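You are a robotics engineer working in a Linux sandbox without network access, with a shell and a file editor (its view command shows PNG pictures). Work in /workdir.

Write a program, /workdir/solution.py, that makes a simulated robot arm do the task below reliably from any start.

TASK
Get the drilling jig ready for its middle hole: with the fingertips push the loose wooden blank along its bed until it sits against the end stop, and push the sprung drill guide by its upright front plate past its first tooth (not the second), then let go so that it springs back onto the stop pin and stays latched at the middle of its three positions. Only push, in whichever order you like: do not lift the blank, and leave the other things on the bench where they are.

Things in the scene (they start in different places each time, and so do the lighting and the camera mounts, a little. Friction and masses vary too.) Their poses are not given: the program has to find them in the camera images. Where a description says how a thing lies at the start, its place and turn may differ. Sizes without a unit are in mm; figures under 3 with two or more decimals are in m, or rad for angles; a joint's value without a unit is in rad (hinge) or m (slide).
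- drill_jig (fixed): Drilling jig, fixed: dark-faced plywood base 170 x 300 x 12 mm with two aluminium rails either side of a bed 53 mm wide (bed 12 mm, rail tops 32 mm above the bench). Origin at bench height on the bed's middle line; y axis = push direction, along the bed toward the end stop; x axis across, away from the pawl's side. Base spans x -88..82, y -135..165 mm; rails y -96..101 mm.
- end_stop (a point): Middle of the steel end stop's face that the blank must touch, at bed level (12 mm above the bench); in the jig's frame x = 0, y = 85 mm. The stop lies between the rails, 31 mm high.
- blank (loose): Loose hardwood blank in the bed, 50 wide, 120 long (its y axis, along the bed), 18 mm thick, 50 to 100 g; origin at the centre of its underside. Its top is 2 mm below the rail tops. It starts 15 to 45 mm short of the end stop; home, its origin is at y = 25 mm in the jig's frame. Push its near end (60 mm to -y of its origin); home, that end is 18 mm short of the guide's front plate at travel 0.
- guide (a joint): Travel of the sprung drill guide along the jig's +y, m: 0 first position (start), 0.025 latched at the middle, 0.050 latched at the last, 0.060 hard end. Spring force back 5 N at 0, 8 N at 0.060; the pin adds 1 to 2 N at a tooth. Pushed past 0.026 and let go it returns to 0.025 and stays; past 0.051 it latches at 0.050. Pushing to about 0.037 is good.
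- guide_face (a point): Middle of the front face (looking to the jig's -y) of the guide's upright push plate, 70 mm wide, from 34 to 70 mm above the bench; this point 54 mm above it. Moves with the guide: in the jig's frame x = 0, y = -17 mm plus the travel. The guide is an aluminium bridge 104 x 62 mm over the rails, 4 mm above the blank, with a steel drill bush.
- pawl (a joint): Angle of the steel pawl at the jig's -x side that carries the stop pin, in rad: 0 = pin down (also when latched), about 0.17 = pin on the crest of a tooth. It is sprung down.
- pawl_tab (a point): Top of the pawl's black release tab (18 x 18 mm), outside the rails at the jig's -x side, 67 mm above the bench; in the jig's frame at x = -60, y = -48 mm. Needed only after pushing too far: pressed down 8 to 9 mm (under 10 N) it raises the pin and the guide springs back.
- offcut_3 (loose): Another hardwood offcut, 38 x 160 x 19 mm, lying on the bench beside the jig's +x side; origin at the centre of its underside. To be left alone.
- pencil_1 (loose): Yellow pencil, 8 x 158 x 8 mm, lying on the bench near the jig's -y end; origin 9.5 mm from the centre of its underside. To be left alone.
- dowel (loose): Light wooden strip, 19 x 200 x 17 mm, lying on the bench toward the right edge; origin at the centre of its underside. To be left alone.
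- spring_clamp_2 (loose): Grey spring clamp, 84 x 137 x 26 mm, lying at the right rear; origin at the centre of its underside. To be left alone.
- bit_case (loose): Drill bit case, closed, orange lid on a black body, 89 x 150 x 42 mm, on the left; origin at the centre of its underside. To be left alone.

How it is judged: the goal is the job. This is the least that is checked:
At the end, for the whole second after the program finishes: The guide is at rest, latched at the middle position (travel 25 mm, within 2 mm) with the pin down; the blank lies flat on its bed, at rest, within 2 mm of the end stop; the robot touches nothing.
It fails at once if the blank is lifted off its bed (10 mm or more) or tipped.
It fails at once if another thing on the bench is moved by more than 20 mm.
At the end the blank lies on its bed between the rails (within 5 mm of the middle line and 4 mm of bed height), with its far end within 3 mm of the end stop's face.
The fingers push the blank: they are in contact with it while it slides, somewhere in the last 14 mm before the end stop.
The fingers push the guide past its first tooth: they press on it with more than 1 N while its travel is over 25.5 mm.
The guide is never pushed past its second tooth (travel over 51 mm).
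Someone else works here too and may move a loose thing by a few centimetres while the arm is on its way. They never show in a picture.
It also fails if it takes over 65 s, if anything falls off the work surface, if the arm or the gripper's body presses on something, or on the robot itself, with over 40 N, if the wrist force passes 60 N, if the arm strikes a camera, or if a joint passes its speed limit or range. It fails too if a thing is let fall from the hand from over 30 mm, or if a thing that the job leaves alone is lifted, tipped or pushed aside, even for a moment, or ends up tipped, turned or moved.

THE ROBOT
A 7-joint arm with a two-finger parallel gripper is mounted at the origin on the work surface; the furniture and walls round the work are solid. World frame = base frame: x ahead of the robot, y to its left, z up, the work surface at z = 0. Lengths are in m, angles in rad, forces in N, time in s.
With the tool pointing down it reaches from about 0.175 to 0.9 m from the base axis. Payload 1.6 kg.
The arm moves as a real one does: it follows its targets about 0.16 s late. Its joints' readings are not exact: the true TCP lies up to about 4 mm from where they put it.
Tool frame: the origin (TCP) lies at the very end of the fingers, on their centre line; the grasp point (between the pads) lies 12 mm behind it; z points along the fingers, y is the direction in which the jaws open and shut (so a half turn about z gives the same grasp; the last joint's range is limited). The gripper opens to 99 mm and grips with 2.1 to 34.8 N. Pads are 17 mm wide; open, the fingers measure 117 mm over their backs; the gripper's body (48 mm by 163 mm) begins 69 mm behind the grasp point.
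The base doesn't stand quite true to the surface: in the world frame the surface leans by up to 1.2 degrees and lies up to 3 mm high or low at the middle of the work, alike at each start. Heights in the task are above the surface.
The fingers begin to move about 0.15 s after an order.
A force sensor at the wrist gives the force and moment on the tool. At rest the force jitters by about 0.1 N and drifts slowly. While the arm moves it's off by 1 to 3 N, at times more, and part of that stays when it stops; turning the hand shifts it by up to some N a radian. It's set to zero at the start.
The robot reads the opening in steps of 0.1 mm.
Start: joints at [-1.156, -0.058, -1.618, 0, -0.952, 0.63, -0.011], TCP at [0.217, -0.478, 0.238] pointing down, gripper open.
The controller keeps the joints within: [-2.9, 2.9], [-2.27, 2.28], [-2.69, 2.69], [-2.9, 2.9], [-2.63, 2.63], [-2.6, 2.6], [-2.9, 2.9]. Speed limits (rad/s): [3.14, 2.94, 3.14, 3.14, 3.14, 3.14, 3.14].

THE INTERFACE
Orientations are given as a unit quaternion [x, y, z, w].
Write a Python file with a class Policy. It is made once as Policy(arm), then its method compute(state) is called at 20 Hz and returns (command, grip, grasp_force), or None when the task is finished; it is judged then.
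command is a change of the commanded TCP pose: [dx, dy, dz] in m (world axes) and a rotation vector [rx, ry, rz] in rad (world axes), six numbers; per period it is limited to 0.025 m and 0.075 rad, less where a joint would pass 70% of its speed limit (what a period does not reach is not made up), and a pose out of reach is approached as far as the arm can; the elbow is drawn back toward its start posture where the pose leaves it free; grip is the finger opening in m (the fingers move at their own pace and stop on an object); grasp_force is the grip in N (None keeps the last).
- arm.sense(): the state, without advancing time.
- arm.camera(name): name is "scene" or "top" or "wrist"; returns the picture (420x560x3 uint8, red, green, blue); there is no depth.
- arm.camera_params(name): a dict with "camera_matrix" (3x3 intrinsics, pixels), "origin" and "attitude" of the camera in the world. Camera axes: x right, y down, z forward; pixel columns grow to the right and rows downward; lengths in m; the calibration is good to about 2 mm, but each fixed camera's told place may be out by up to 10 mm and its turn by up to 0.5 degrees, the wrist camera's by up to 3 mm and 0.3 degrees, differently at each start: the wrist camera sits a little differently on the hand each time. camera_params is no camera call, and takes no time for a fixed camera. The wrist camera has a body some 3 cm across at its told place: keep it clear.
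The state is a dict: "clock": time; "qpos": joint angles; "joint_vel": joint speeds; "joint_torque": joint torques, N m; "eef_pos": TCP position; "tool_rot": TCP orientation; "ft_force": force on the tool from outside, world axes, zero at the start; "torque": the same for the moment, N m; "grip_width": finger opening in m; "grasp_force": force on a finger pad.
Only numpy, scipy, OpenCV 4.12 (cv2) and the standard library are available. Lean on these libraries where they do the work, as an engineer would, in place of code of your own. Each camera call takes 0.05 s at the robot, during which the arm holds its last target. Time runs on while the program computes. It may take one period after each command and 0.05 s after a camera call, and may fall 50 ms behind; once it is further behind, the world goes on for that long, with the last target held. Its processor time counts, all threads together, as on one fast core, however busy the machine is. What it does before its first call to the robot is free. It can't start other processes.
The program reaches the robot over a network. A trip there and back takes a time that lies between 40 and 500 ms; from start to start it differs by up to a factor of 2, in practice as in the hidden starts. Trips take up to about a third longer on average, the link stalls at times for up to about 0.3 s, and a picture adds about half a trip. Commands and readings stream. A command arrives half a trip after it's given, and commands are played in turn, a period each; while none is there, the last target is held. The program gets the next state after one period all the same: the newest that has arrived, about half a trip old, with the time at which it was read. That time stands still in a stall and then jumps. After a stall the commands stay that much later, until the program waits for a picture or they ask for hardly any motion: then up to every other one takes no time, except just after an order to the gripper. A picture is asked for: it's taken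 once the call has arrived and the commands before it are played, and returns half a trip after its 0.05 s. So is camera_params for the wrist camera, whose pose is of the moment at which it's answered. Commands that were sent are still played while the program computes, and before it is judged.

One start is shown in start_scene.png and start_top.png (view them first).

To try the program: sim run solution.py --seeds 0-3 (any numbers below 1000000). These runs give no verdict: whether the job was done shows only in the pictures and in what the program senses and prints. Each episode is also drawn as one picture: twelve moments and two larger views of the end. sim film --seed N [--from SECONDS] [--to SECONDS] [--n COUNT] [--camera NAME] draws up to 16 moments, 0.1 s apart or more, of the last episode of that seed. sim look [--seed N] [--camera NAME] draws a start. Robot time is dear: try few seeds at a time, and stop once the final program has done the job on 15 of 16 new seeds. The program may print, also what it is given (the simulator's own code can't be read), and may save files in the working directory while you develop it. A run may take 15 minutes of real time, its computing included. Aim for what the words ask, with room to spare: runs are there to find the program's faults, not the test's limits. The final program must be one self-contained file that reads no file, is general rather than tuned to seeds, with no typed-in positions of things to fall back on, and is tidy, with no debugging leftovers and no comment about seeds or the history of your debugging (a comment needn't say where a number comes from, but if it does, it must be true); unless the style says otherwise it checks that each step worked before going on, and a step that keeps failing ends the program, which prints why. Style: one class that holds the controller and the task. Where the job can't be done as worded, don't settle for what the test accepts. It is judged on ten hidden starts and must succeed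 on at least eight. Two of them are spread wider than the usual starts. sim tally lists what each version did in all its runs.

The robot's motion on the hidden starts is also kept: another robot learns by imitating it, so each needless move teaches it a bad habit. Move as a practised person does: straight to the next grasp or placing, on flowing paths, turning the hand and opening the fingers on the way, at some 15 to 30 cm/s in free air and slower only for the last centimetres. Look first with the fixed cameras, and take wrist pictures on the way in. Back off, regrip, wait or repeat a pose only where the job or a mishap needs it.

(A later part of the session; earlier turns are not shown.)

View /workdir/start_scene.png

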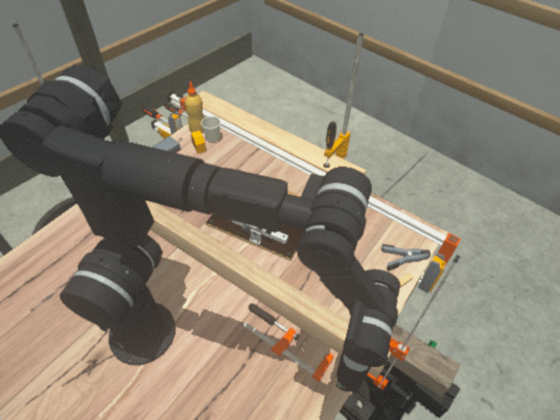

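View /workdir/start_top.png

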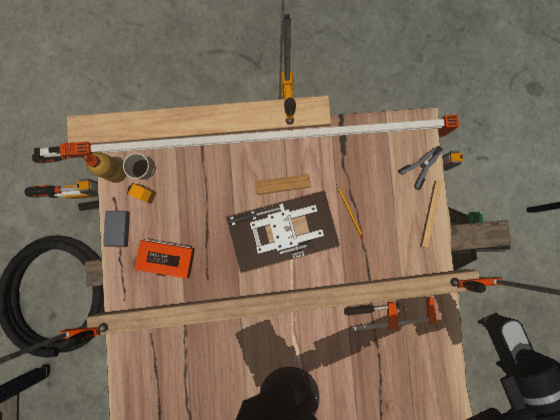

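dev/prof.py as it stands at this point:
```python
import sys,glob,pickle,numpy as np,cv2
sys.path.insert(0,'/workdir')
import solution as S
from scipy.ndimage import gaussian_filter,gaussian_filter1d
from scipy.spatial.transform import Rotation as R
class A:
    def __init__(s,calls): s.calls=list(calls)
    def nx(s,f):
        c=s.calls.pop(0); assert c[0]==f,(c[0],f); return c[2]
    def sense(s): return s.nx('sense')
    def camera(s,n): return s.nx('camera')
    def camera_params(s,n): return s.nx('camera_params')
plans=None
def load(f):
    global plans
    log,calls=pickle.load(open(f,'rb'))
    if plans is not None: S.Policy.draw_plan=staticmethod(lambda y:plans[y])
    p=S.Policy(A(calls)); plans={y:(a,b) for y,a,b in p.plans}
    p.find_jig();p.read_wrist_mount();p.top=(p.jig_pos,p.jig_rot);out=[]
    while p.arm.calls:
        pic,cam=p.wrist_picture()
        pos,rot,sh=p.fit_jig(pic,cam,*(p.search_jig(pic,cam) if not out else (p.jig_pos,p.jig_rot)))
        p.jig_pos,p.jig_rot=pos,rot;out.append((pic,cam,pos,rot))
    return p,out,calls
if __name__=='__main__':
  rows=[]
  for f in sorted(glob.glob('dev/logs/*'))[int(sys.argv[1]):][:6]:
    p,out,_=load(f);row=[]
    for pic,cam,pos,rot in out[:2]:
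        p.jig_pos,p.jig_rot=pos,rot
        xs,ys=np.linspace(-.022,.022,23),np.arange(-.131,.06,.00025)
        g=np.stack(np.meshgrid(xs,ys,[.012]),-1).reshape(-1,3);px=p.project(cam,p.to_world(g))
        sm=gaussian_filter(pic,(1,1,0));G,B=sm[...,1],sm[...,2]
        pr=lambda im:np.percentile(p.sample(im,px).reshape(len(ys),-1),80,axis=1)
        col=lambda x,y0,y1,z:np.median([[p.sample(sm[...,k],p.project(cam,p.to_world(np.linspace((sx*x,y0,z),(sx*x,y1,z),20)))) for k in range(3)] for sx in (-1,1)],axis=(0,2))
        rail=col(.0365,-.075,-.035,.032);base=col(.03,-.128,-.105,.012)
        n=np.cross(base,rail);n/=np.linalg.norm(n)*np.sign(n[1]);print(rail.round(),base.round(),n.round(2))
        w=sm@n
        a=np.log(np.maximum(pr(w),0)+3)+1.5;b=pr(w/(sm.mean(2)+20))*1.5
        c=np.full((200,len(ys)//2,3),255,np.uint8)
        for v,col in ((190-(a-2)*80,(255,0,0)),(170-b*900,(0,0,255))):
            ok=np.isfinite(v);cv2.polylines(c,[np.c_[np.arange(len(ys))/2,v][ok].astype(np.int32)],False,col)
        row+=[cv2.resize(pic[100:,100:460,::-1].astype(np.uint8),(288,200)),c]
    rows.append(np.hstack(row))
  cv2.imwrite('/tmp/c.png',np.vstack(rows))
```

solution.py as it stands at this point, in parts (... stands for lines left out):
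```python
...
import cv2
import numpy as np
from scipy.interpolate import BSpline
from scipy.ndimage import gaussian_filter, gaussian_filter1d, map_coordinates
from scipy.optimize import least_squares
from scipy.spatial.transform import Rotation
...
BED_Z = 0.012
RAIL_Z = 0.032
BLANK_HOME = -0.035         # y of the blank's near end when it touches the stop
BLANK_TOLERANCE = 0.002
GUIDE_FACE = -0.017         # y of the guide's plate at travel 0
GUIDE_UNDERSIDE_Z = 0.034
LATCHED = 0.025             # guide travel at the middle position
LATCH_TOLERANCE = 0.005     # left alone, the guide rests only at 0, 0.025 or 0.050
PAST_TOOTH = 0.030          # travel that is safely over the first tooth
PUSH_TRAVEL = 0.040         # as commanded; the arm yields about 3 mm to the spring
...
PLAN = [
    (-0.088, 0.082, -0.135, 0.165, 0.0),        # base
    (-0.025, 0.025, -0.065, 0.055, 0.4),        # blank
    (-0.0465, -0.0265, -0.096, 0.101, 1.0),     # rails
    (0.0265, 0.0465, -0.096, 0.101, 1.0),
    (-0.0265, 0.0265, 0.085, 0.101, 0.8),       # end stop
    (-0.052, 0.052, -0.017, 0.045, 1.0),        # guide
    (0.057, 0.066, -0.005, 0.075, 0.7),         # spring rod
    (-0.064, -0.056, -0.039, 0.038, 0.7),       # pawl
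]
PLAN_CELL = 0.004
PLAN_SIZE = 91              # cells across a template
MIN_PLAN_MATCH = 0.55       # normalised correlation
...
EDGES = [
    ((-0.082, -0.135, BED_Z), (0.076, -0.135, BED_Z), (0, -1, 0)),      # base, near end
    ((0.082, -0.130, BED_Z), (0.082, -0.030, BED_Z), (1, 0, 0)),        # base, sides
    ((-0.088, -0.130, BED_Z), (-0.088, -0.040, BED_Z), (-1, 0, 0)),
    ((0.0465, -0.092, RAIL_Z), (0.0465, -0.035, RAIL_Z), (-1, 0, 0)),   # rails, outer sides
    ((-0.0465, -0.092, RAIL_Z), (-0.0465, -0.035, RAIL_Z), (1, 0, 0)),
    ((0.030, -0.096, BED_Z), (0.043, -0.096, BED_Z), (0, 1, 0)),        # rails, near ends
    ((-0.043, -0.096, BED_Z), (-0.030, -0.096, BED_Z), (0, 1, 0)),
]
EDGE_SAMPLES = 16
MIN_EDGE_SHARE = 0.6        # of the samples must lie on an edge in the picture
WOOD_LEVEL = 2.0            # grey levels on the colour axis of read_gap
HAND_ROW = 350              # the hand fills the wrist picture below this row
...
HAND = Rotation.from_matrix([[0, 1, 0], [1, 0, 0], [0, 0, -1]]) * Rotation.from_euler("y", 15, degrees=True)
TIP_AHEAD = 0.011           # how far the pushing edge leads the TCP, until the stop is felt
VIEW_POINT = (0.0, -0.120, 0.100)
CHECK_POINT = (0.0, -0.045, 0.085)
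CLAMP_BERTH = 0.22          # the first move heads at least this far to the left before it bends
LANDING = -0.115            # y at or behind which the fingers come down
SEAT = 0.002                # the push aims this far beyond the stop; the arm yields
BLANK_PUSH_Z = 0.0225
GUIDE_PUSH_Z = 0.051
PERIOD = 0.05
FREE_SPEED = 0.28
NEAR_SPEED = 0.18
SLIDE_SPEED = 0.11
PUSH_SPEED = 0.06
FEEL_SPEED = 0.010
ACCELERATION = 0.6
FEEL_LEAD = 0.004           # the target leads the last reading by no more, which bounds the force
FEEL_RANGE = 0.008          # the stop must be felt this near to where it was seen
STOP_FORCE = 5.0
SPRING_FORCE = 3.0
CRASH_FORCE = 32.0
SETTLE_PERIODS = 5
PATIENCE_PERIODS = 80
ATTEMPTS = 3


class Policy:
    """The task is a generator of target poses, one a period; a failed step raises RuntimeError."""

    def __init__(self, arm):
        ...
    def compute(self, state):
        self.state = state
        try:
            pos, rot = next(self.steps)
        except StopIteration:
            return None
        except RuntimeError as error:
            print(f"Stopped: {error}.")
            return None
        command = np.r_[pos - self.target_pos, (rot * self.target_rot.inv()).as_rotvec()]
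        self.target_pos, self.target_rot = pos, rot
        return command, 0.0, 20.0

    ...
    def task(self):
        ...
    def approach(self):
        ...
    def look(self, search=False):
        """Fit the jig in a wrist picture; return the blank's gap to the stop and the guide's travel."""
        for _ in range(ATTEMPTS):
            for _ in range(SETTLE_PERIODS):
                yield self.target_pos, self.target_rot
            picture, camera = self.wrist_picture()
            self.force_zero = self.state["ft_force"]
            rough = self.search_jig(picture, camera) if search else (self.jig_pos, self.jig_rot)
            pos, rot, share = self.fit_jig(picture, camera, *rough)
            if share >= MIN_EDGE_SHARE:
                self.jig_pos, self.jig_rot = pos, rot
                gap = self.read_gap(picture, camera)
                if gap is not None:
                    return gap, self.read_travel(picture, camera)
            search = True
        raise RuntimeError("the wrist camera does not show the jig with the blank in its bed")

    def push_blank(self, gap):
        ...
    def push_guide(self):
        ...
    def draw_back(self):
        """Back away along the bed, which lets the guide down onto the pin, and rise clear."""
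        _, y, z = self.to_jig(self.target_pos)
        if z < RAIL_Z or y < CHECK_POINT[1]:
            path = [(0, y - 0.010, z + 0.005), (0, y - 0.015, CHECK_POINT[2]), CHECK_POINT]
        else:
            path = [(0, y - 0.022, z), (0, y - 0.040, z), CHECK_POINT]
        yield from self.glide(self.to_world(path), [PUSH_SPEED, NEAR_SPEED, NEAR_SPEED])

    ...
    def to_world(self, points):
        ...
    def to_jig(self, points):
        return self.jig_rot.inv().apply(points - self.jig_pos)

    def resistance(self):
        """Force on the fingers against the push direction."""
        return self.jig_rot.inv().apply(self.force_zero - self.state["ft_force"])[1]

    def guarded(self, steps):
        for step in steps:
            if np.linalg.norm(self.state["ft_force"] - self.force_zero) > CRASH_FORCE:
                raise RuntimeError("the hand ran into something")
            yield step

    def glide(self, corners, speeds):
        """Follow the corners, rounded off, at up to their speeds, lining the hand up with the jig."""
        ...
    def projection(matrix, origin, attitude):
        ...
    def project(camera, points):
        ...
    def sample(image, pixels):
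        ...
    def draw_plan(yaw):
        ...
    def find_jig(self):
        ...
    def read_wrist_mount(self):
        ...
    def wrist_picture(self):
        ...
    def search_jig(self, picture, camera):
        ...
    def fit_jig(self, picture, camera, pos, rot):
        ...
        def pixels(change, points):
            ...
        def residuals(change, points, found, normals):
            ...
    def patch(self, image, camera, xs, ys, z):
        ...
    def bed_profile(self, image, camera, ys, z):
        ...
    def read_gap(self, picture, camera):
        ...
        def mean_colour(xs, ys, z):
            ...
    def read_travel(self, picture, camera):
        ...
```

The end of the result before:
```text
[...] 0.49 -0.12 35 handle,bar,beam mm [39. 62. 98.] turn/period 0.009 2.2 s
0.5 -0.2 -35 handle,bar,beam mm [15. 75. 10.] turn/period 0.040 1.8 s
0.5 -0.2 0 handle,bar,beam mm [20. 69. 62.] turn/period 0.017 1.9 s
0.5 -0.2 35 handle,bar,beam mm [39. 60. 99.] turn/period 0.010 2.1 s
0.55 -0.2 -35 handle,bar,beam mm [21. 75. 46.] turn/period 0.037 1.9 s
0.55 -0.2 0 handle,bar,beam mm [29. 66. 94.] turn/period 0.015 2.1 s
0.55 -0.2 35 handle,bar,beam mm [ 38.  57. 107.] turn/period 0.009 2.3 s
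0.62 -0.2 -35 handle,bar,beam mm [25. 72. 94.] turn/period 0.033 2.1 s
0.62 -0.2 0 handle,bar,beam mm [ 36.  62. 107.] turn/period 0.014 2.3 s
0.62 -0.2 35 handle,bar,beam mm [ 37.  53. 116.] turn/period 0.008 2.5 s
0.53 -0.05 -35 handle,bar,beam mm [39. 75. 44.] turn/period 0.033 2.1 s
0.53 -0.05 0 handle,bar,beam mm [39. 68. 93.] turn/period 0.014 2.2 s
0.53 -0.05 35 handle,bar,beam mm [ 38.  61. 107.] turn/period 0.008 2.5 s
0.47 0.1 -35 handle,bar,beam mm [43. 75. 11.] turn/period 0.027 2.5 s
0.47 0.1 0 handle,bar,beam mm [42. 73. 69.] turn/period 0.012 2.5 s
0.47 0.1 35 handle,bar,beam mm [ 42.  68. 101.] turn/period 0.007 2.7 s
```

```bash
cd /workdir; python3 - <<'E'
s=open('solution.py').read()
s=s.replace("""            self.force_zero = self.state["ft_force"]
            rough""","""            if np.linalg.norm(self.state["eef_pos"] - self.target_pos) > SETTLED:
                continue
            self.force_zero = self.state["ft_force"]
            rough""")
s=s.replace('"the wrist camera does not show the jig with the blank in its bed"','"no steady wrist picture shows the jig with the blank in its bed"')
s=s.replace("SETTLE_PERIODS = 5\n","GRIP_FORCE = 20.0\nSETTLED = 0.004             # a picture counts only with the hand this near its target\nSETTLE_PERIODS = 5\n")
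s=s.replace("return command, 0.0, 20.0","return command, 0.0, GRIP_FORCE")
s=s.replace("""        if z < RAIL_Z or y < CHECK_POINT[1]:
""","""        if z < RAIL_Z or y < CHECK_POINT[1]:        # not at the guide: a short step back will do
""")
s=s.replace("""    def guarded(self, steps):
""","""    def guarded(self, steps):
        \"\"\"Pass the steps on as long as the hand meets no more force than a push needs.\"\"\"
""")
open('solution.py','w').write(s)
E
cat solution.py; sim run solution.py --seeds 1000-1007
```

```text
"""Set the drilling jig for its middle hole: blank against the end stop, guide on its first tooth.

The top camera finds the jig, and a wrist picture on the way in gives its exact pose and the
blank's end. The shut fingers, leaning forward, push the blank until the wrist feels the stop,
step up, push the guide over the tooth and draw back. A last wrist picture checks both.

Lengths are in m. The jig frame is that of the task: y along the bed, z up from the bench.
"""
import cv2
import numpy as np
from scipy.interpolate import BSpline
from scipy.ndimage import gaussian_filter, gaussian_filter1d, map_coordinates
from scipy.optimize import least_squares
from scipy.spatial.transform import Rotation

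# The jig, in its own frame.
BED_Z = 0.012
RAIL_Z = 0.032
BLANK_HOME = -0.035         # y of the blank's near end when it touches the stop
BLANK_TOLERANCE = 0.002
GUIDE_FACE = -0.017         # y of the guide's plate at travel 0
GUIDE_UNDERSIDE_Z = 0.034
LATCHED = 0.025             # guide travel at the middle position
LATCH_TOLERANCE = 0.005     # left alone, the guide rests only at 0, 0.025 or 0.050
PAST_TOOTH = 0.030          # travel that is safely over the first tooth
PUSH_TRAVEL = 0.040         # as commanded; the arm yields about 3 mm to the spring

# The jig from above, as boxes (x from, x to, y from, y to, brightness), later ones on top.
PLAN = [
    (-0.088, 0.082, -0.135, 0.165, 0.0),        # base
    (-0.025, 0.025, -0.065, 0.055, 0.4),        # blank
    (-0.0465, -0.0265, -0.096, 0.101, 1.0),     # rails
    (0.0265, 0.0465, -0.096, 0.101, 1.0),
    (-0.0265, 0.0265, 0.085, 0.101, 0.8),       # end stop
    (-0.052, 0.052, -0.017, 0.045, 1.0),        # guide
    (0.057, 0.066, -0.005, 0.075, 0.7),         # spring rod
    (-0.064, -0.056, -0.039, 0.038, 0.7),       # pawl
]
PLAN_CELL = 0.004
PLAN_SIZE = 91              # cells across a template
MIN_PLAN_MATCH = 0.55       # normalised correlation

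# Outlines against the dark base, seen from the near end: (from, to, toward the bright side).
EDGES = [
    ((-0.082, -0.135, BED_Z), (0.076, -0.135, BED_Z), (0, -1, 0)),      # base, near end
    ((0.082, -0.130, BED_Z), (0.082, -0.030, BED_Z), (1, 0, 0)),        # base, sides
    ((-0.088, -0.130, BED_Z), (-0.088, -0.040, BED_Z), (-1, 0, 0)),
    ((0.0465, -0.092, RAIL_Z), (0.0465, -0.035, RAIL_Z), (-1, 0, 0)),   # rails, outer sides
    ((-0.0465, -0.092, RAIL_Z), (-0.0465, -0.035, RAIL_Z), (1, 0, 0)),
    ((0.030, -0.096, BED_Z), (0.043, -0.096, BED_Z), (0, 1, 0)),        # rails, near ends
    ((-0.043, -0.096, BED_Z), (-0.030, -0.096, BED_Z), (0, 1, 0)),
]
EDGE_SAMPLES = 16
MIN_EDGE_SHARE = 0.6        # of the samples must lie on an edge in the picture
WOOD_LEVEL = 2.0            # grey levels on the colour axis of read_gap
HAND_ROW = 350              # the hand fills the wrist picture below this row

# The hand, in the jig frame: fingers down and leaning forward, the wrist camera behind them.
HAND = Rotation.from_matrix([[0, 1, 0], [1, 0, 0], [0, 0, -1]]) * Rotation.from_euler("y", 15, degrees=True)
TIP_AHEAD = 0.011           # how far the pushing edge leads the TCP, until the stop is felt
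VIEW_POINT = (0.0, -0.120, 0.100)
CHECK_POINT = (0.0, -0.045, 0.085)
CLAMP_BERTH = 0.22          # the first move heads at least this far to the left before it bends
LANDING = -0.115            # y at or behind which the fingers come down
SEAT = 0.002                # the push aims this far beyond the stop; the arm yields
BLANK_PUSH_Z = 0.0225
GUIDE_PUSH_Z = 0.051

PERIOD = 0.05
FREE_SPEED = 0.28
NEAR_SPEED = 0.18
SLIDE_SPEED = 0.11
PUSH_SPEED = 0.06
FEEL_SPEED = 0.010
ACCELERATION = 0.6
FEEL_LEAD = 0.004           # the target leads the last reading by no more, which bounds the force
FEEL_RANGE = 0.008          # the stop must be felt this near to where it was seen
STOP_FORCE = 5.0
SPRING_FORCE = 3.0
CRASH_FORCE = 32.0
GRIP_FORCE = 20.0
SETTLED = 0.004             # a picture counts only with the hand this near its target
SETTLE_PERIODS = 5
PATIENCE_PERIODS = 80
ATTEMPTS = 3


class Policy:
    """The task is a generator of target poses, one a period; a failed step raises RuntimeError."""

    def __init__(self, arm):
        self.arm = arm
        self.plans = [(yaw, *self.draw_plan(yaw)) for yaw in np.radians(np.arange(-180, 180, 4))]
        self.edge_points = np.vstack([np.linspace(a, b, EDGE_SAMPLES) for a, b, _ in EDGES])
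        self.edge_sides = np.repeat([side for _, _, side in EDGES], EDGE_SAMPLES, axis=0)

        self.state = arm.sense()
        self.target_pos = self.state["eef_pos"].copy()
        self.target_rot = Rotation.from_quat(self.state["tool_rot"])
        self.force_zero = np.zeros(3)
        self.tip_ahead = TIP_AHEAD
        self.jig_pos = self.jig_rot = self.wrist_mount = None
        self.steps = self.task()

    def compute(self, state):
        self.state = state
        try:
            pos, rot = next(self.steps)
        except StopIteration:
            return None
        except RuntimeError as error:
            print(f"Stopped: {error}.")
            return None
        command = np.r_[pos - self.target_pos, (rot * self.target_rot.inv()).as_rotvec()]
        self.target_pos, self.target_rot = pos, rot
        return command, 0.0, GRIP_FORCE

    # ---------------------------------------------------------------- task

    def task(self):
        self.find_jig()
        self.read_wrist_mount()
        yield from self.approach()
        gap, _ = yield from self.look(search=True)
        if self.state["grip_width"] > 0.005:
            raise RuntimeError("the fingers did not shut")
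        travel = 0.0
        for _ in range(ATTEMPTS):
            try:
                if gap > BLANK_TOLERANCE:
                    yield from self.guarded(self.push_blank(gap))
                if travel < LATCHED - LATCH_TOLERANCE:
                    yield from self.guarded(self.push_guide())
            except RuntimeError as mishap:
                print(f"Backing off: {mishap}.")
            yield from self.draw_back()
            gap, travel = yield from self.look()
            seen = f"blank {1000 * gap:.1f} mm from the stop, guide at {1000 * travel:.1f} mm"
            if travel > LATCHED + LATCH_TOLERANCE:
                raise RuntimeError(f"the guide is beyond the middle position ({seen})")
            if gap <= BLANK_TOLERANCE and travel >= LATCHED - LATCH_TOLERANCE:
                print(f"Done: {seen}.")
                return
            print(f"Not there yet: {seen}.")
        raise RuntimeError(f"the jig is not set after {ATTEMPTS} attempts")

    def approach(self):
        """Sweep to the jig's near end in one arc, which passes wide of the tall clamp by the start."""
        start, goal = self.target_pos, self.to_world(VIEW_POINT)
        bend = start + (0.15 * (goal[0] - start[0]), max(0.65 * (goal[1] - start[1]), CLAMP_BERTH), 0.0)
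        yield from self.guarded(self.glide([bend, goal], [FREE_SPEED, FREE_SPEED]))

    def look(self, search=False):
        """Fit the jig in a wrist picture; return the blank's gap to the stop and the guide's travel."""
        for _ in range(ATTEMPTS):
            for _ in range(SETTLE_PERIODS):
                yield self.target_pos, self.target_rot
            picture, camera = self.wrist_picture()
            if np.linalg.norm(self.state["eef_pos"] - self.target_pos) > SETTLED:
                continue
            self.force_zero = self.state["ft_force"]
            rough = self.search_jig(picture, camera) if search else (self.jig_pos, self.jig_rot)
            pos, rot, share = self.fit_jig(picture, camera, *rough)
            if share >= MIN_EDGE_SHARE:
                self.jig_pos, self.jig_rot = pos, rot
                gap = self.read_gap(picture, camera)
                if gap is not None:
                    return gap, self.read_travel(picture, camera)
            search = True
        raise RuntimeError("no steady wrist picture shows the jig with the blank in its bed")

    def push_blank(self, gap):
        """Swoop into the bed and slide the blank along until the stop is felt.

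        The fingers come down well behind the blank, in case it has been moved since the picture.
        """
        home = BLANK_HOME - self.tip_ahead
        touch = home - gap
        land = min(touch - 0.035, LANDING)
        path = [(0, y, BLANK_PUSH_Z) for y in (land, land + 0.030, touch, home + SEAT)]
        yield from self.glide(self.to_world(path), [NEAR_SPEED, SLIDE_SPEED, PUSH_SPEED, PUSH_SPEED])
        step = self.jig_rot.apply((0, FEEL_SPEED * PERIOD, 0))
        for _ in range(PATIENCE_PERIODS):
            reached = self.to_jig(self.state["eef_pos"])[1]
            if self.resistance() > STOP_FORCE and reached > home - FEEL_RANGE:
                self.tip_ahead = BLANK_HOME - reached
                return
            if reached > home + FEEL_RANGE:
                break
            lead = self.to_jig(self.target_pos)[1] - reached
            yield self.target_pos + step * (lead < FEEL_LEAD), self.target_rot
        raise RuntimeError("the blank was not felt to meet the end stop")

    def push_guide(self):
        """Step back and up to the guide's plate and push it to between the teeth."""
        face = GUIDE_FACE - self.tip_ahead
        clear = BLANK_HOME - self.tip_ahead - 0.008
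        path = [(0, clear, self.to_jig(self.target_pos)[2]), (0, clear, GUIDE_PUSH_Z),
                (0, face, GUIDE_PUSH_Z), (0, face + PUSH_TRAVEL, GUIDE_PUSH_Z)]
        yield from self.glide(self.to_world(path), [PUSH_SPEED, NEAR_SPEED, PUSH_SPEED, PUSH_SPEED])
        for _ in range(PATIENCE_PERIODS):
            if self.resistance() > SPRING_FORCE and self.to_jig(self.state["eef_pos"])[1] > face + PAST_TOOTH:
                return
            yield self.target_pos, self.target_rot
        raise RuntimeError("the guide was not felt to pass its first tooth")

    def draw_back(self):
        """Back away along the bed, which lets the guide down onto the pin, and rise clear."""
        _, y, z = self.to_jig(self.target_pos)
        if z < RAIL_Z or y < CHECK_POINT[1]:        # not at the guide: a short step back will do
            path = [(0, y - 0.010, z + 0.005), (0, y - 0.015, CHECK_POINT[2]), CHECK_POINT]
        else:
            path = [(0, y - 0.022, z), (0, y - 0.040, z), CHECK_POINT]
        yield from self.glide(self.to_world(path), [PUSH_SPEED, NEAR_SPEED, NEAR_SPEED])

    # ---------------------------------------------------------------- motion

    def to_world(self, points):
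        return self.jig_rot.apply(points) + self.jig_pos

    def to_jig(self, points):
        return self.jig_rot.inv().apply(points - self.jig_pos)

    def resistance(self):
        """Force on the fingers against the push direction."""
        return self.jig_rot.inv().apply(self.force_zero - self.state["ft_force"])[1]

    def guarded(self, steps):
        """Pass the steps on as long as the hand meets no more force than a push needs."""
        for step in steps:
            if np.linalg.norm(self.state["ft_force"] - self.force_zero) > CRASH_FORCE:
                raise RuntimeError("the hand ran into something")
            yield step

    def glide(self, corners, speeds):
        """Follow the corners, rounded off, at up to their speeds, lining the hand up with the jig."""
        control = np.c_[np.vstack([self.target_pos, corners]), np.r_[speeds[0], speeds]]
        knots = np.r_[0, 0, np.linspace(0, 1, len(corners)), 1, 1]
        curve = BSpline(knots, control, 2)(np.linspace(0, 1, 200))
        points, limit = curve[:, :3], curve[:, 3]
        limit[[0, -1]] = 0.0
        arc = np.r_[0, np.cumsum(np.linalg.norm(np.diff(points, axis=0), axis=1))]
        speed = np.sqrt(np.min(limit ** 2 + 2 * ACCELERATION * np.abs(arc[:, None] - arc), axis=1))
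        times = np.r_[0, np.cumsum(2 * np.diff(arc) / (speed[1:] + speed[:-1]))]
        start_rot = self.target_rot
        turn = (self.jig_rot * HAND * start_rot.inv()).as_rotvec()
        for t in np.linspace(0, times[-1], int(np.ceil(times[-1] / PERIOD)) + 1)[1:]:
            pos = np.array([np.interp(t, times, axis) for axis in points.T])
            yield pos, Rotation.from_rotvec(turn * np.interp(t, times, arc) / arc[-1]) * start_rot

    # ---------------------------------------------------------------- vision

    @staticmethod
    def projection(matrix, origin, attitude):
        return matrix @ attitude.inv().as_matrix() @ np.c_[np.eye(3), -origin]

    @staticmethod
    def project(camera, points):
        rays = points @ camera[:, :3].T + camera[:, 3]
        return rays[..., :2] / rays[..., 2:]

    @staticmethod
    def sample(image, pixels):
        """The image at the given pixels; NaN outside it."""
        return map_coordinates(image, [pixels[..., 1], pixels[..., 0]], order=1, cval=np.nan)

    @staticmethod
    def draw_plan(yaw):
        """Template of the jig from above (zero mean, unit norm) and the base's footprint."""
        axis = (np.arange(3 * PLAN_SIZE) - (3 * PLAN_SIZE - 1) / 2) * PLAN_CELL / 3
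        wx, wy = np.meshgrid(axis, axis)
        x, y = np.cos(yaw) * wx + np.sin(yaw) * wy, np.cos(yaw) * wy - np.sin(yaw) * wx
        plan = np.full(x.shape, np.nan, np.float32)
        for x0, x1, y0, y1, brightness in PLAN:
            plan[(x > x0) & (x < x1) & (y > y0) & (y < y1)] = brightness
        layers = np.dstack([np.nan_to_num(plan - np.nanmean(plan)), np.isfinite(plan)])
        plan, footprint = cv2.split(cv2.resize(layers, (PLAN_SIZE, PLAN_SIZE), interpolation=cv2.INTER_AREA))
        return plan / np.linalg.norm(plan), footprint

    def find_jig(self):
        """Rough jig pose: match its plan, at every turn, to the top picture of all that lies ahead."""
        params = self.arm.camera_params("top")
        camera = self.projection(params["camera_matrix"], params["origin"], Rotation.from_quat(params["attitude"]))
        corner, cells = np.array([0.05, -0.7]), (240, 350)
        cell_to_world = np.array([[PLAN_CELL, 0, corner[0]], [0, PLAN_CELL, corner[1]], [0, 0, RAIL_Z], [0, 0, 1]])
        for _ in range(ATTEMPTS):
            blue = self.arm.camera("top")[..., 2].astype(np.float32)
            bench = cv2.warpPerspective(blue, camera @ cell_to_world, cells, borderMode=cv2.BORDER_REPLICATE,
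                                        flags=cv2.INTER_LINEAR | cv2.WARP_INVERSE_MAP)
            matches = []
            for yaw, plan, footprint in self.plans:
                _, score, _, (col, row) = cv2.minMaxLoc(cv2.matchTemplate(bench, plan, cv2.TM_CCORR))
                patch = bench[row:row + PLAN_SIZE, col:col + PLAN_SIZE]
                contrast = np.sqrt(np.sum(footprint * (patch - np.average(patch, weights=footprint)) ** 2))
                matches.append((score / (contrast + 1), yaw, col, row))
            match, yaw, col, row = max(matches)
            if match >= MIN_PLAN_MATCH:
                self.jig_pos = np.r_[corner + (np.array([col, row]) + PLAN_SIZE // 2) * PLAN_CELL, 0.0]
                self.jig_rot = Rotation.from_euler("z", yaw)
                return
        raise RuntimeError("the top camera does not show the jig")

    def read_wrist_mount(self):
        """Note, while the arm is at rest, where the wrist camera sits on the hand."""
        params = self.arm.camera_params("wrist")
        to_tool = self.target_rot.inv()
        self.wrist_mount = (params["camera_matrix"], to_tool.apply(params["origin"] - self.target_pos),
                            to_tool * Rotation.from_quat(params["attitude"]))

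    def wrist_picture(self):
        """The part of the wrist picture that the hand's body leaves free, and its projection matrix."""
        picture = self.arm.camera("wrist")[:HAND_ROW].astype(np.float32)
        self.state = self.arm.sense()
        matrix, offset, attitude = self.wrist_mount
        tool = Rotation.from_quat(self.state["tool_rot"])
        return picture, self.projection(matrix, self.state["eef_pos"] + tool.apply(offset), tool * attitude)

    def search_jig(self, picture, camera):
        """The pose near the present estimate at which the jig's outlines show the most contrast."""
        shade = gaussian_filter(np.log(picture.mean(axis=2) + 10), 1.5)
        steps = np.arange(-0.036, 0.037, 0.003)
        places = self.jig_pos + np.stack(np.meshgrid(steps, steps, [0.0]), axis=-1).reshape(-1, 3)
        points, sides = self.edge_points[1::2], 0.003 * self.edge_sides[1::2]
        candidates = []
        for turn in np.radians([-4, -2, 0, 2, 4]):
            rot = Rotation.from_euler("z", turn) * self.jig_rot
            bright, dark = (self.sample(shade, self.project(camera, rot.apply(p) + places[:, None]))
                            for p in (points + sides, points - sides))
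            scores = np.nansum(np.clip(bright - dark, -1, 1), axis=1)
            candidates.append((scores.max(), places[scores.argmax()], rot))
        return max(candidates, key=lambda candidate: candidate[0])[1:]

    def fit_jig(self, picture, camera, pos, rot):
        """Refine a jig pose in all six axes on its outlines; also return the share of them that fit."""
        grey = gaussian_filter(picture.mean(axis=2), 0.7)
        along = np.cross(self.edge_sides, (0, 0, 1))
        prior = np.r_[0.01, 0.01, 0.01, np.radians([0.7, 0.7, 3.0])]

        def pixels(change, points):
            return self.project(camera, (Rotation.from_rotvec(change[3:]) * rot).apply(points) + pos + change[:3])

        def residuals(change, points, found, normals):
            return np.r_[np.sum((pixels(change, points) - found) * normals, axis=1), change / prior]

        change = np.zeros(6)
        for reach in (10, 5, 3):
            expected = pixels(change, self.edge_points)
            normals = (pixels(change, self.edge_points + 0.001 * along) - expected)[:, ::-1] * (1, -1)
            brighter = pixels(change, self.edge_points + 0.001 * self.edge_sides) - expected
            normals *= (np.sign(np.sum(normals * brighter, axis=1)) / np.linalg.norm(normals, axis=1))[:, None]
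            lines = expected[:, None] + np.arange(-reach, reach + 0.1, 0.2)[:, None] * normals[:, None]
            rise = self.sample(grey, lines + normals[:, None]) - self.sample(grey, lines - normals[:, None])
            # The outline is the first clear rise from the dark side; a lit face may follow with a larger one.
            clear = np.maximum(0.35 * rise.max(axis=1, keepdims=True), 6)
            crest = (rise[:, :-1] > clear) & (rise[:, :-1] >= rise[:, 1:])
            seen = crest.any(axis=1)
            found = lines[seen, crest[seen].argmax(axis=1)]
            fit = least_squares(residuals, change, args=(self.edge_points[seen], found, normals[seen]),
                                loss="cauchy", x_scale=prior, max_nfev=15)
            change = fit.x
        share = np.sum(np.abs(fit.fun[:-6]) < 1.5) / len(self.edge_points)
        return pos + change[:3], Rotation.from_rotvec(change[3:]) * rot, share

    def patch(self, image, camera, xs, ys, z):
        """The image on a level grid in the jig frame, one row for each y."""
        grid = np.stack(np.meshgrid(xs, ys, [z]), axis=-1).reshape(-1, 3)
        return self.sample(image, self.project(camera, self.to_world(grid))).reshape(len(ys), -1)

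    def bed_profile(self, image, camera, ys, z):
        """The image along the bed. The black fingers hide some of its six lanes, so the top two count."""
        bed = np.nan_to_num(self.patch(image, camera, np.linspace(-0.023, 0.023, 48), ys, z))
        return np.sort(bed.reshape(len(ys), 6, -1).mean(axis=2))[:, -2:].mean(axis=1)

    def read_gap(self, picture, camera):
        """The blank's gap to the stop, from where wood begins along the bed; None if there is none."""
        def mean_colour(xs, ys, z):
            return [np.nanmean(self.patch(channel, camera, np.r_[-xs, xs], ys, z)) for channel in cv2.split(picture)]

        # Wood stands out on the colour axis on which base and aluminium are both zero, lit or shaded.
        base = mean_colour(np.linspace(0.030, 0.064, 18), np.linspace(-0.129, -0.101, 15), BED_Z)
        rail = mean_colour(np.linspace(0.032, 0.041, 5), np.linspace(-0.076, -0.030, 24), RAIL_Z)
        axis = np.cross(rail, base)
        wood = gaussian_filter(picture @ (axis * np.sign(axis[1]) / np.linalg.norm(axis)), 1.0)
        ys = np.arange(-0.131, GUIDE_FACE, 0.00025)
        excess = self.bed_profile(wood, camera, ys, BED_Z) - WOOD_LEVEL
        evidence = np.cumsum(np.clip(excess, -WOOD_LEVEL, WOOD_LEVEL))
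        last = np.argmax(evidence - np.minimum.accumulate(evidence))
        first = np.argmin(evidence[:last + 1])
        return BLANK_HOME - ys[first] if ys[last] - ys[first] > 0.008 else None

    def read_travel(self, picture, camera):
        """The guide's travel, from where the blank's warm colour ends under the grey plate."""
        red, _, blue = cv2.split(cv2.GaussianBlur(picture, (0, 0), 1.0))
        travels = np.arange(-0.008, 0.062, 0.00025)
        warmth = self.bed_profile((red - blue) / (red + blue + 40), camera, GUIDE_FACE + travels, GUIDE_UNDERSIDE_Z)
        return travels[gaussian_filter1d(warmth, 4, order=1).argmin()]
seed 1000: ran (9.76 s, 0.06 s of it while the program computed)
  peaks (forces smoothed over 0.04 s; joint_speed as a share of its limit): {'wrist_N': 13.59, 'joint_speed': 0.26}
  printed:
    Done: blank -0.0 mm from the stop, guide at 25.8 mm.
seed 1001: ran (10.56 s, 0.07 s of it while the program computed)
  peaks (forces smoothed over 0.04 s; joint_speed as a share of its limit): {'wrist_N': 10.22, 'joint_speed': 0.22}
  printed:
    Done: blank 0.2 mm from the stop, guide at 25.5 mm.
seed 1002: ran (10.49 s, 0.07 s of it while the program computed)
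  peaks (forces smoothed over 0.04 s; joint_speed as a share of its limit): {'wrist_N': 10.57, 'joint_speed': 0.2}
  printed:
    Done: blank 0.2 mm from the stop, guide at 25.8 mm.
seed 1003: ran (10.62 s, 0.09 s of it while the program computed)
  peaks (forces smoothed over 0.04 s; joint_speed as a share of its limit): {'wrist_N': 11.49, 'joint_speed': 0.2}
  printed:
    Done: blank -9.5 mm from the stop, guide at 24.8 mm.
seed 1004: ran (9.95 s, 0.06 s of it while the program computed)
  peaks (forces smoothed over 0.04 s; joint_speed as a share of its limit): {'wrist_N': 11.12, 'joint_speed': 0.24}
  printed:
    Done: blank 0.5 mm from the stop, guide at 25.3 mm.
seed 1005: ran (10.25 s, 0.07 s of it while the program computed)
  peaks (forces smoothed over 0.04 s; joint_speed as a share of its limit): {'wrist_N': 11.22, 'joint_speed': 0.21}
  printed:
    Done: blank 0.2 mm from the stop, guide at 25.3 mm.
seed 1006: ran (10.58 s, 0.06 s of it while the program computed)
  peaks (forces smoothed over 0.04 s; joint_speed as a share of its limit): {'wrist_N': 11.31, 'joint_speed': 0.24}
  printed:
    Done: blank 0.2 mm from the stop, guide at 26.3 mm.
seed 1007: ran (11.1 s, 0.07 s of it while the program computed)
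  peaks (forces smoothed over 0.04 s; joint_speed as a share of its limit): {'wrist_N': 15.84, 'joint_speed': 0.27}
  printed:
    Done: blank 0.2 mm from the stop, guide at 26.3 mm.
seed 1000 drawn, picture: /workdir/pics/film_23_1000.png
seed 1001 drawn, picture: /workdir/pics/film_23_1001.png
seed 1002 drawn, picture: /workdir/pics/film_23_1002.png
seed 1003 drawn, picture: /workdir/pics/film_23_1003.png
seed 1004 drawn, picture: /workdir/pics/film_23_1004.png
seed 1005 drawn, picture: /workdir/pics/film_23_1005.png
seed 1006 drawn, picture: /workdir/pics/film_23_1006.png
seed 1007 drawn, picture: /workdir/pics/film_23_1007.png
8 run
```

```bash
cd /workdir; cat solution.py dev/wrap.txt > dev/run.py; sim run dev/run.py --seeds 1003; python3 - <<'E'
s=open('dev/prof.py').read()
s=s[:s.index("if __name__")]+'''if __name__=='__main__':
  rows=[]
  for f in sorted(glob.glob('dev/logs/*'))[int(sys.argv[1]):][:7]:
    p,out,_=load(f);row=[]
    for pic,cam,pos,rot in out[:2]:
        p.jig_pos,p.jig_rot=pos,rot
        ys=np.arange(-.131,.03,.00025);got=[];bp=S.Policy.bed_profile
        p.bed_profile=lambda im,*a:(got.append(im),bp(p,im,*a))[1]
        g=p.read_gap(pic,cam);w=bp(p,got[0],cam,ys,.012)
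        sm=gaussian_filter(pic,(1,1,0));Rr,G,B=cv2.split(sm)
        y=bp(p,G-B,cam,ys,.012);l=bp(p,sm.mean(2),cam,ys,.012)
        c=np.full((160,len(ys)//2,3),255,np.uint8);c[130]=200;c[130-16]=200
        for v,col in ((130-w*8,(255,0,0)),(250-np.log(np.maximum(y,0)+8)*50,(0,0,255)),(250-np.log(l+10)*40,(0,160,0))):
            cv2.polylines(c,[np.c_[np.arange(len(ys))/2,v].astype(np.int32)],False,col)
        c[:,int((-.035-g+.131)*2000)]=0
        row+=[cv2.resize(pic[150:,100:460,::-1].astype(np.uint8),(288,160)),c]
    rows.append(np.hstack(row))
  cv2.imwrite('/tmp/c.png',np.vstack(rows))
'''
open('dev/prof.py','w').write(s)
E
python3 dev/prof.py 7
```

View /tmp/c.png

View /workdir/pics/film_23_1003.png

```text
seed 1003: stopped at 8.20 s: the program stopped with an error, or used up its computing time (8.2 s, 0.09 s of it while the program computed)
  peaks (forces smoothed over 0.04 s; joint_speed as a share of its limit): {'wrist_N': 11.49, 'joint_speed': 0.2}
  printed:
    Traceback (most recent call last):
      File "/workdir/dev/run.py", line 411, in compute
        r=super().compute(st)
      File "/workdir/dev/run.py", line 108, in compute
        pos, rot = next(self.steps)
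                   ~~~~^^^^^^^^^^^^
      File "/workdir/dev/run.py", line 137, in task
        gap, travel = yield from self.look()
                      ^^^^^^^^^^^^^^^^^^^^^^
      File "/workdir/dev/run.py", line 166, in look
        gap = self.read_gap(picture, camera)
      File "/workdir/dev/run.py", line 420, in read_gap
        r=super().read_gap(*a); print('gap',np.round(np.array(r)*1e3,1),'tip %.1f'%(s.tip_ahead*1e3)); return r
                                                     ~~~~~~~~~~~^~~~
    TypeError: unsupported operand type(s) for *: 'NoneType' and 'float'
    fit t=3.21 [490.2 -39.9  -6.5] [ 0.6 -0.2 12.5] share 1.00 moved [-3.8  0.1 -6.5]
    gap 23.2 tip 11.0
    fit t=8.12 [489.7 -40.5  -5.4] [ 0.9 -0.1 12.5] share 0.99 moved [-0.5 -0.5  1.1]
seed 1003 drawn, picture: /workdir/pics/film_24_1003.png
1 run
```

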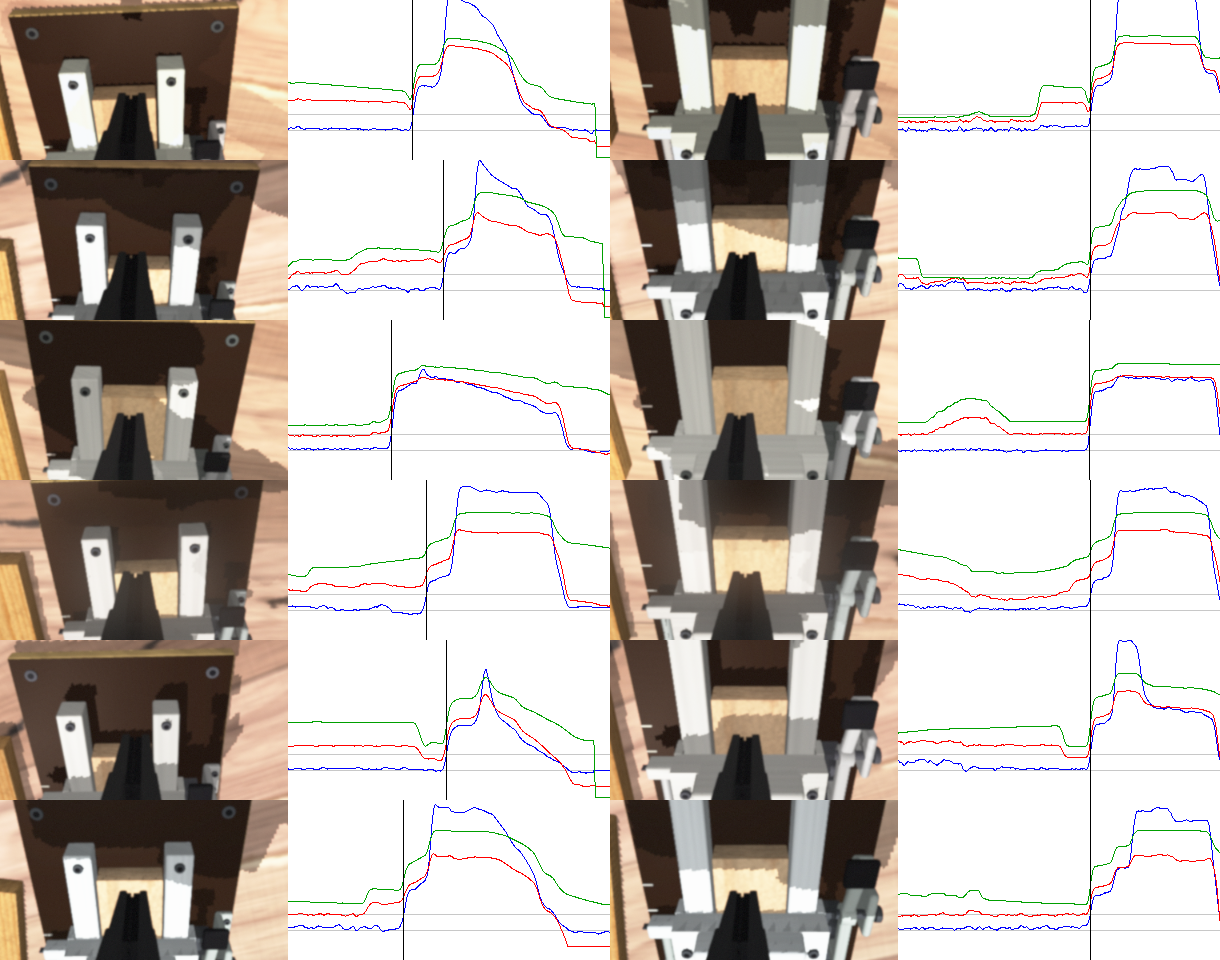

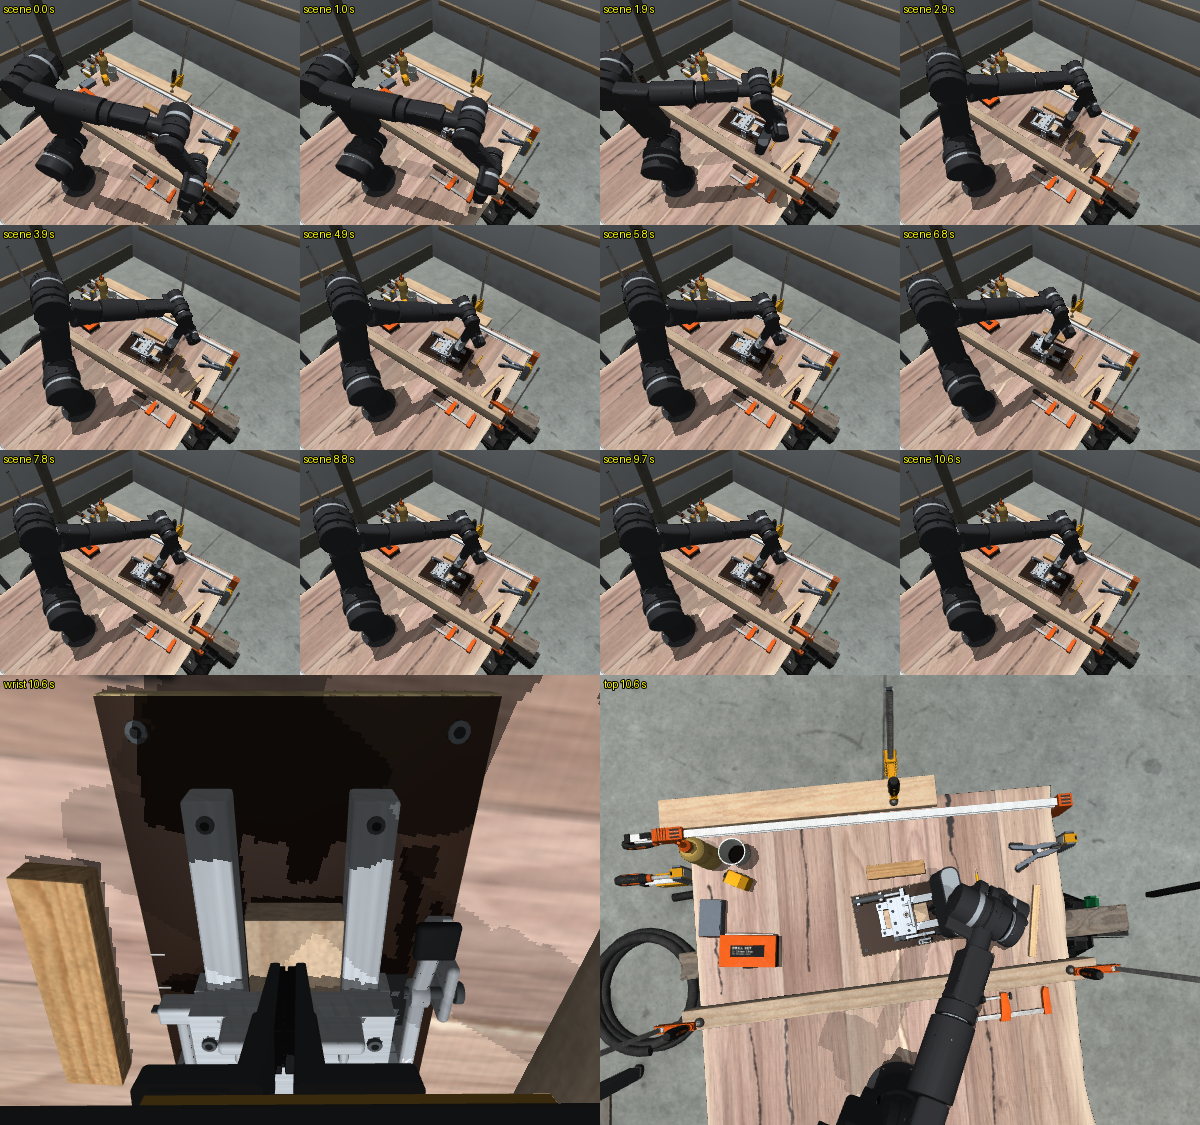

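```bash
cd /workdir; sed -i "s/np.round(np.array(r)\*1e3,1)/r/" dev/wrap.txt; cat solution.py dev/wrap.txt > dev/run.py; sim run dev/run.py --seeds 1003; sed -i 's/        c\[:,int((-.035-g+.131)\*2000)\]=0/        c[:,int((-.035-(g or 0)+.131)*2000)]=0/' dev/prof.py; python3 - <<'E'
s=open('dev/prof.py').read()
s=s.replace("        p.jig_pos,p.jig_rot=pos,rot;out","        p.jig_pos,p.jig_rot=pos,rot;out")
open('dev/prof.py','w').write(s)
E
python3 dev/prof.py 13; python3 -c "
import cv2;cv2.imwrite('/tmp/c.png',cv2.resize(cv2.imread('/tmp/c.png'),None,fx=1.5,fy=2.5))"
```

View /tmp/c.png

```text
seed 1003: ran (10.67 s, 0.14 s of it while the program computed)
  peaks (forces smoothed over 0.04 s; joint_speed as a share of its limit): {'wrist_N': 11.49, 'joint_speed': 0.2}
  printed:
    fit t=3.21 [490.2 -39.9  -6.5] [ 0.6 -0.2 12.5] share 1.00 moved [-3.8  0.1 -6.5]
    gap 0.023249999999999937 tip 11.0
    fit t=8.12 [489.7 -40.5  -5.4] [ 0.9 -0.1 12.5] share 0.99 moved [-0.5 -0.5  1.1]
    gap None tip 11.6
    fit t=8.68 [489.8 -40.3  -5.5] [ 1.  -0.2 12.6] share 1.00 moved [ 0.1  0.2 -0.1]
    gap None tip 11.6
    fit t=9.25 [489.8 -40.3  -5.5] [ 1.  -0.2 12.5] share 1.00 moved [-0.  0.  0.]
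    gap -0.009500000000000092 tip 11.6
    Done: blank -9.5 mm from the stop, guide at 24.8 mm.
    /workdir/dev/logs/013_2357.pkl
seed 1003 drawn, picture: /workdir/pics/film_25_1003.png
1 run
```

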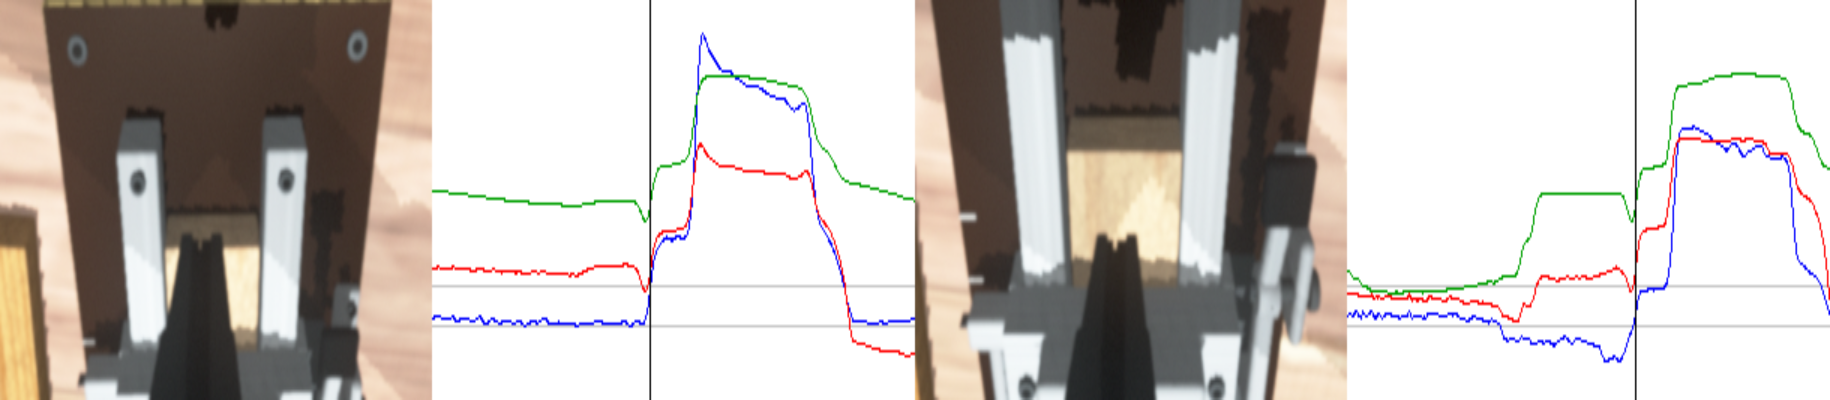

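```bash
cd /workdir; cat > dev/steps.py <<'E'
import sys,glob,numpy as np
sys.path.insert(0,'/workdir/dev')
from prof import *
np.set_printoptions(precision=1,suppress=True,linewidth=170)
ys=np.arange(-.131,-.017,.00025);A_=[]
for f in sorted(glob.glob('dev/logs/*')):
    p,out,_=load(f)
    for k,(pic,cam,pos,rot) in enumerate(out):
        p.jig_pos,p.jig_rot=pos,rot;g=p.read_gap(pic,cam)
        if g is None or g<-.005:g=0
        mc=lambda xs,ys,z:np.array([np.nanmean(p.patch(c,cam,np.r_[-xs,xs],ys,z)) for c in cv2.split(pic)])
        base=mc(np.linspace(.03,.064,18),np.linspace(-.129,-.101,15),.012);rail=mc(np.linspace(.032,.041,5),np.linspace(-.076,-.03,24),.032)
        row=[]
        for b,r in((base,rail),(rail*(1,.74,.59),rail),(rail*(1,.72,.59),rail),(np.array((1,.73,.59)),np.ones(3))):
            ax=np.cross(r,b);ax*=np.sign(ax[1])/np.linalg.norm(ax)
            w=p.bed_profile(gaussian_filter(pic@ax,1.),cam,ys,.012)
            st=gaussian_filter1d(w,5,order=1)*5*2.507
            row+=[st[abs(ys+.035+g)<.002].max(),st[ys<-.035-g-.004].max()]
        A_.append(row);print(f[9:12],k,np.array(row),(100*base/rail/(base/rail)[0]).round())
A_=np.array(A_);print('min true',A_[:,::2].min(0),'max false',A_[:,1::2].max(0))
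E
python3 dev/steps.py
```

```text
000 0 [3.4 0.2 3.3 0.2 3.8 0.2 3.8 0.2] [100.  76.  62.]
000 1 [3.8 0.4 4.  0.4 4.6 0.4 4.6 0.4] [100.  73.  56.]
001 0 [2.9 0.3 2.8 0.3 3.3 0.3 3.3 0.3] [100.  81.  70.]
001 1 [3.8 0.3 3.7 0.3 4.4 0.5 4.3 0.5] [100.  75.  60.]
002 0 [3.5 0.5 3.4 0.5 3.8 0.5 3.7 0.5] [100.  71.  54.]
002 1 [3.1 0.2 3.2 0.2 3.6 0.4 3.2 0.2] [100.  73.  57.]
003 0 [2.8 0.4 2.8 0.4 3.4 0.3 4.4 0.3] [100.  73.  57.]
003 1 [2.4 0.6 2.  0.7 2.8 0.6 4.6 0.7] [100.  72.  57.]
004 0 [4.6 0.5 3.9 0.5 4.7 0.5 4.7 0.5] [100.  72.  58.]
004 1 [4.8 0.7 4.2 0.2 4.6 0.5 5.1 0.6] [100.  72.  61.]
005 0 [3.2 0.4 3.2 0.4 3.4 0.5 3.5 0.4] [100.  70.  53.]
005 1 [3.6 0.2 3.5 0.3 4.2 0.1 4.5 0.1] [100.  75.  61.]
005 2 [3.5 0.3 3.4 0.3 4.  0.2 4.4 0.2] [100.  75.  61.]
005 3 [3.8 0.3 3.7 0.3 4.3 0.3 4.7 0.3] [100.  75.  62.]
006 0 [2.6 0.5 2.4 0.5 2.9 0.5 3.3 0.5] [100.  70.  55.]
006 1 [2.8 0.5 2.3 0.5 2.8 0.5 3.9 0.4] [100.  73.  60.]
006 2 [2.7 0.5 2.3 0.5 2.7 0.5 3.9 0.5] [100.  73.  60.]
006 3 [2.7 0.5 2.2 0.5 2.7 0.5 3.8 0.5] [100.  73.  60.]
007 0 [3.9 0.1 3.6 0.1 4.2 0.1 4.4 0.1] [100.  69.  53.]
007 1 [4.  0.4 3.2 0.3 3.9 0.4 4.3 0.6] [100.  63.  47.]
008 0 [3.3 0.4 3.3 0.4 3.5 0.5 3.5 0.5] [100.  70.  53.]
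008 1 [3.2 0.4 3.1 0.4 3.7 0.4 3.8 0.4] [100.  71.  55.]
009 0 [5.2 0.1 4.7 0.1 5.6 0.2 6.3 0.1] [100.  70.  55.]
009 1 [5.7 0.2 5.4 0.2 6.5 0.2 7.2 0.2] [100.  75.  61.]
010 0 [2.9 0.3 3.  0.3 3.2 0.3 3.2 0.3] [100.  76.  62.]
010 1 [2.5 0.3 2.6 0.3 2.9 0.4 2.9 0.3] [100.  80.  67.]
011 0 [3.5 0.2 3.  0.2 3.6 0.2 3.6 0.2] [100.  73.  60.]
011 1 [4.3 0.5 3.7 0.5 4.5 0.5 4.5 0.5] [100.  69.  53.]
012 0 [3.3 0.3 3.3 0.3 3.4 0.4 3.4 0.4] [100.  72.  55.]
012 1 [2.9 0.4 2.8 0.4 3.3 0.4 3.3 0.4] [100.  75.  61.]
013 0 [2.8 0.2 2.7 0.2 3.  0.2 2.9 0.2] [100.  76.  64.]
013 1 [1.9 0.8 2.5 0.4 3.  0.2 2.9 0.2] [100.  75.  55.]
013 2 [1.8 0.8 2.6 0.4 3.1 0.4 3.  0.3] [100.  75.  55.]
013 3 [2.  0.8 2.7 0.4 3.1 0.3 3.1 0.2] [100.  75.  55.]
min true [1.8 2.  2.7 2.9] max false [0.8 0.7 0.6 0.7]
```

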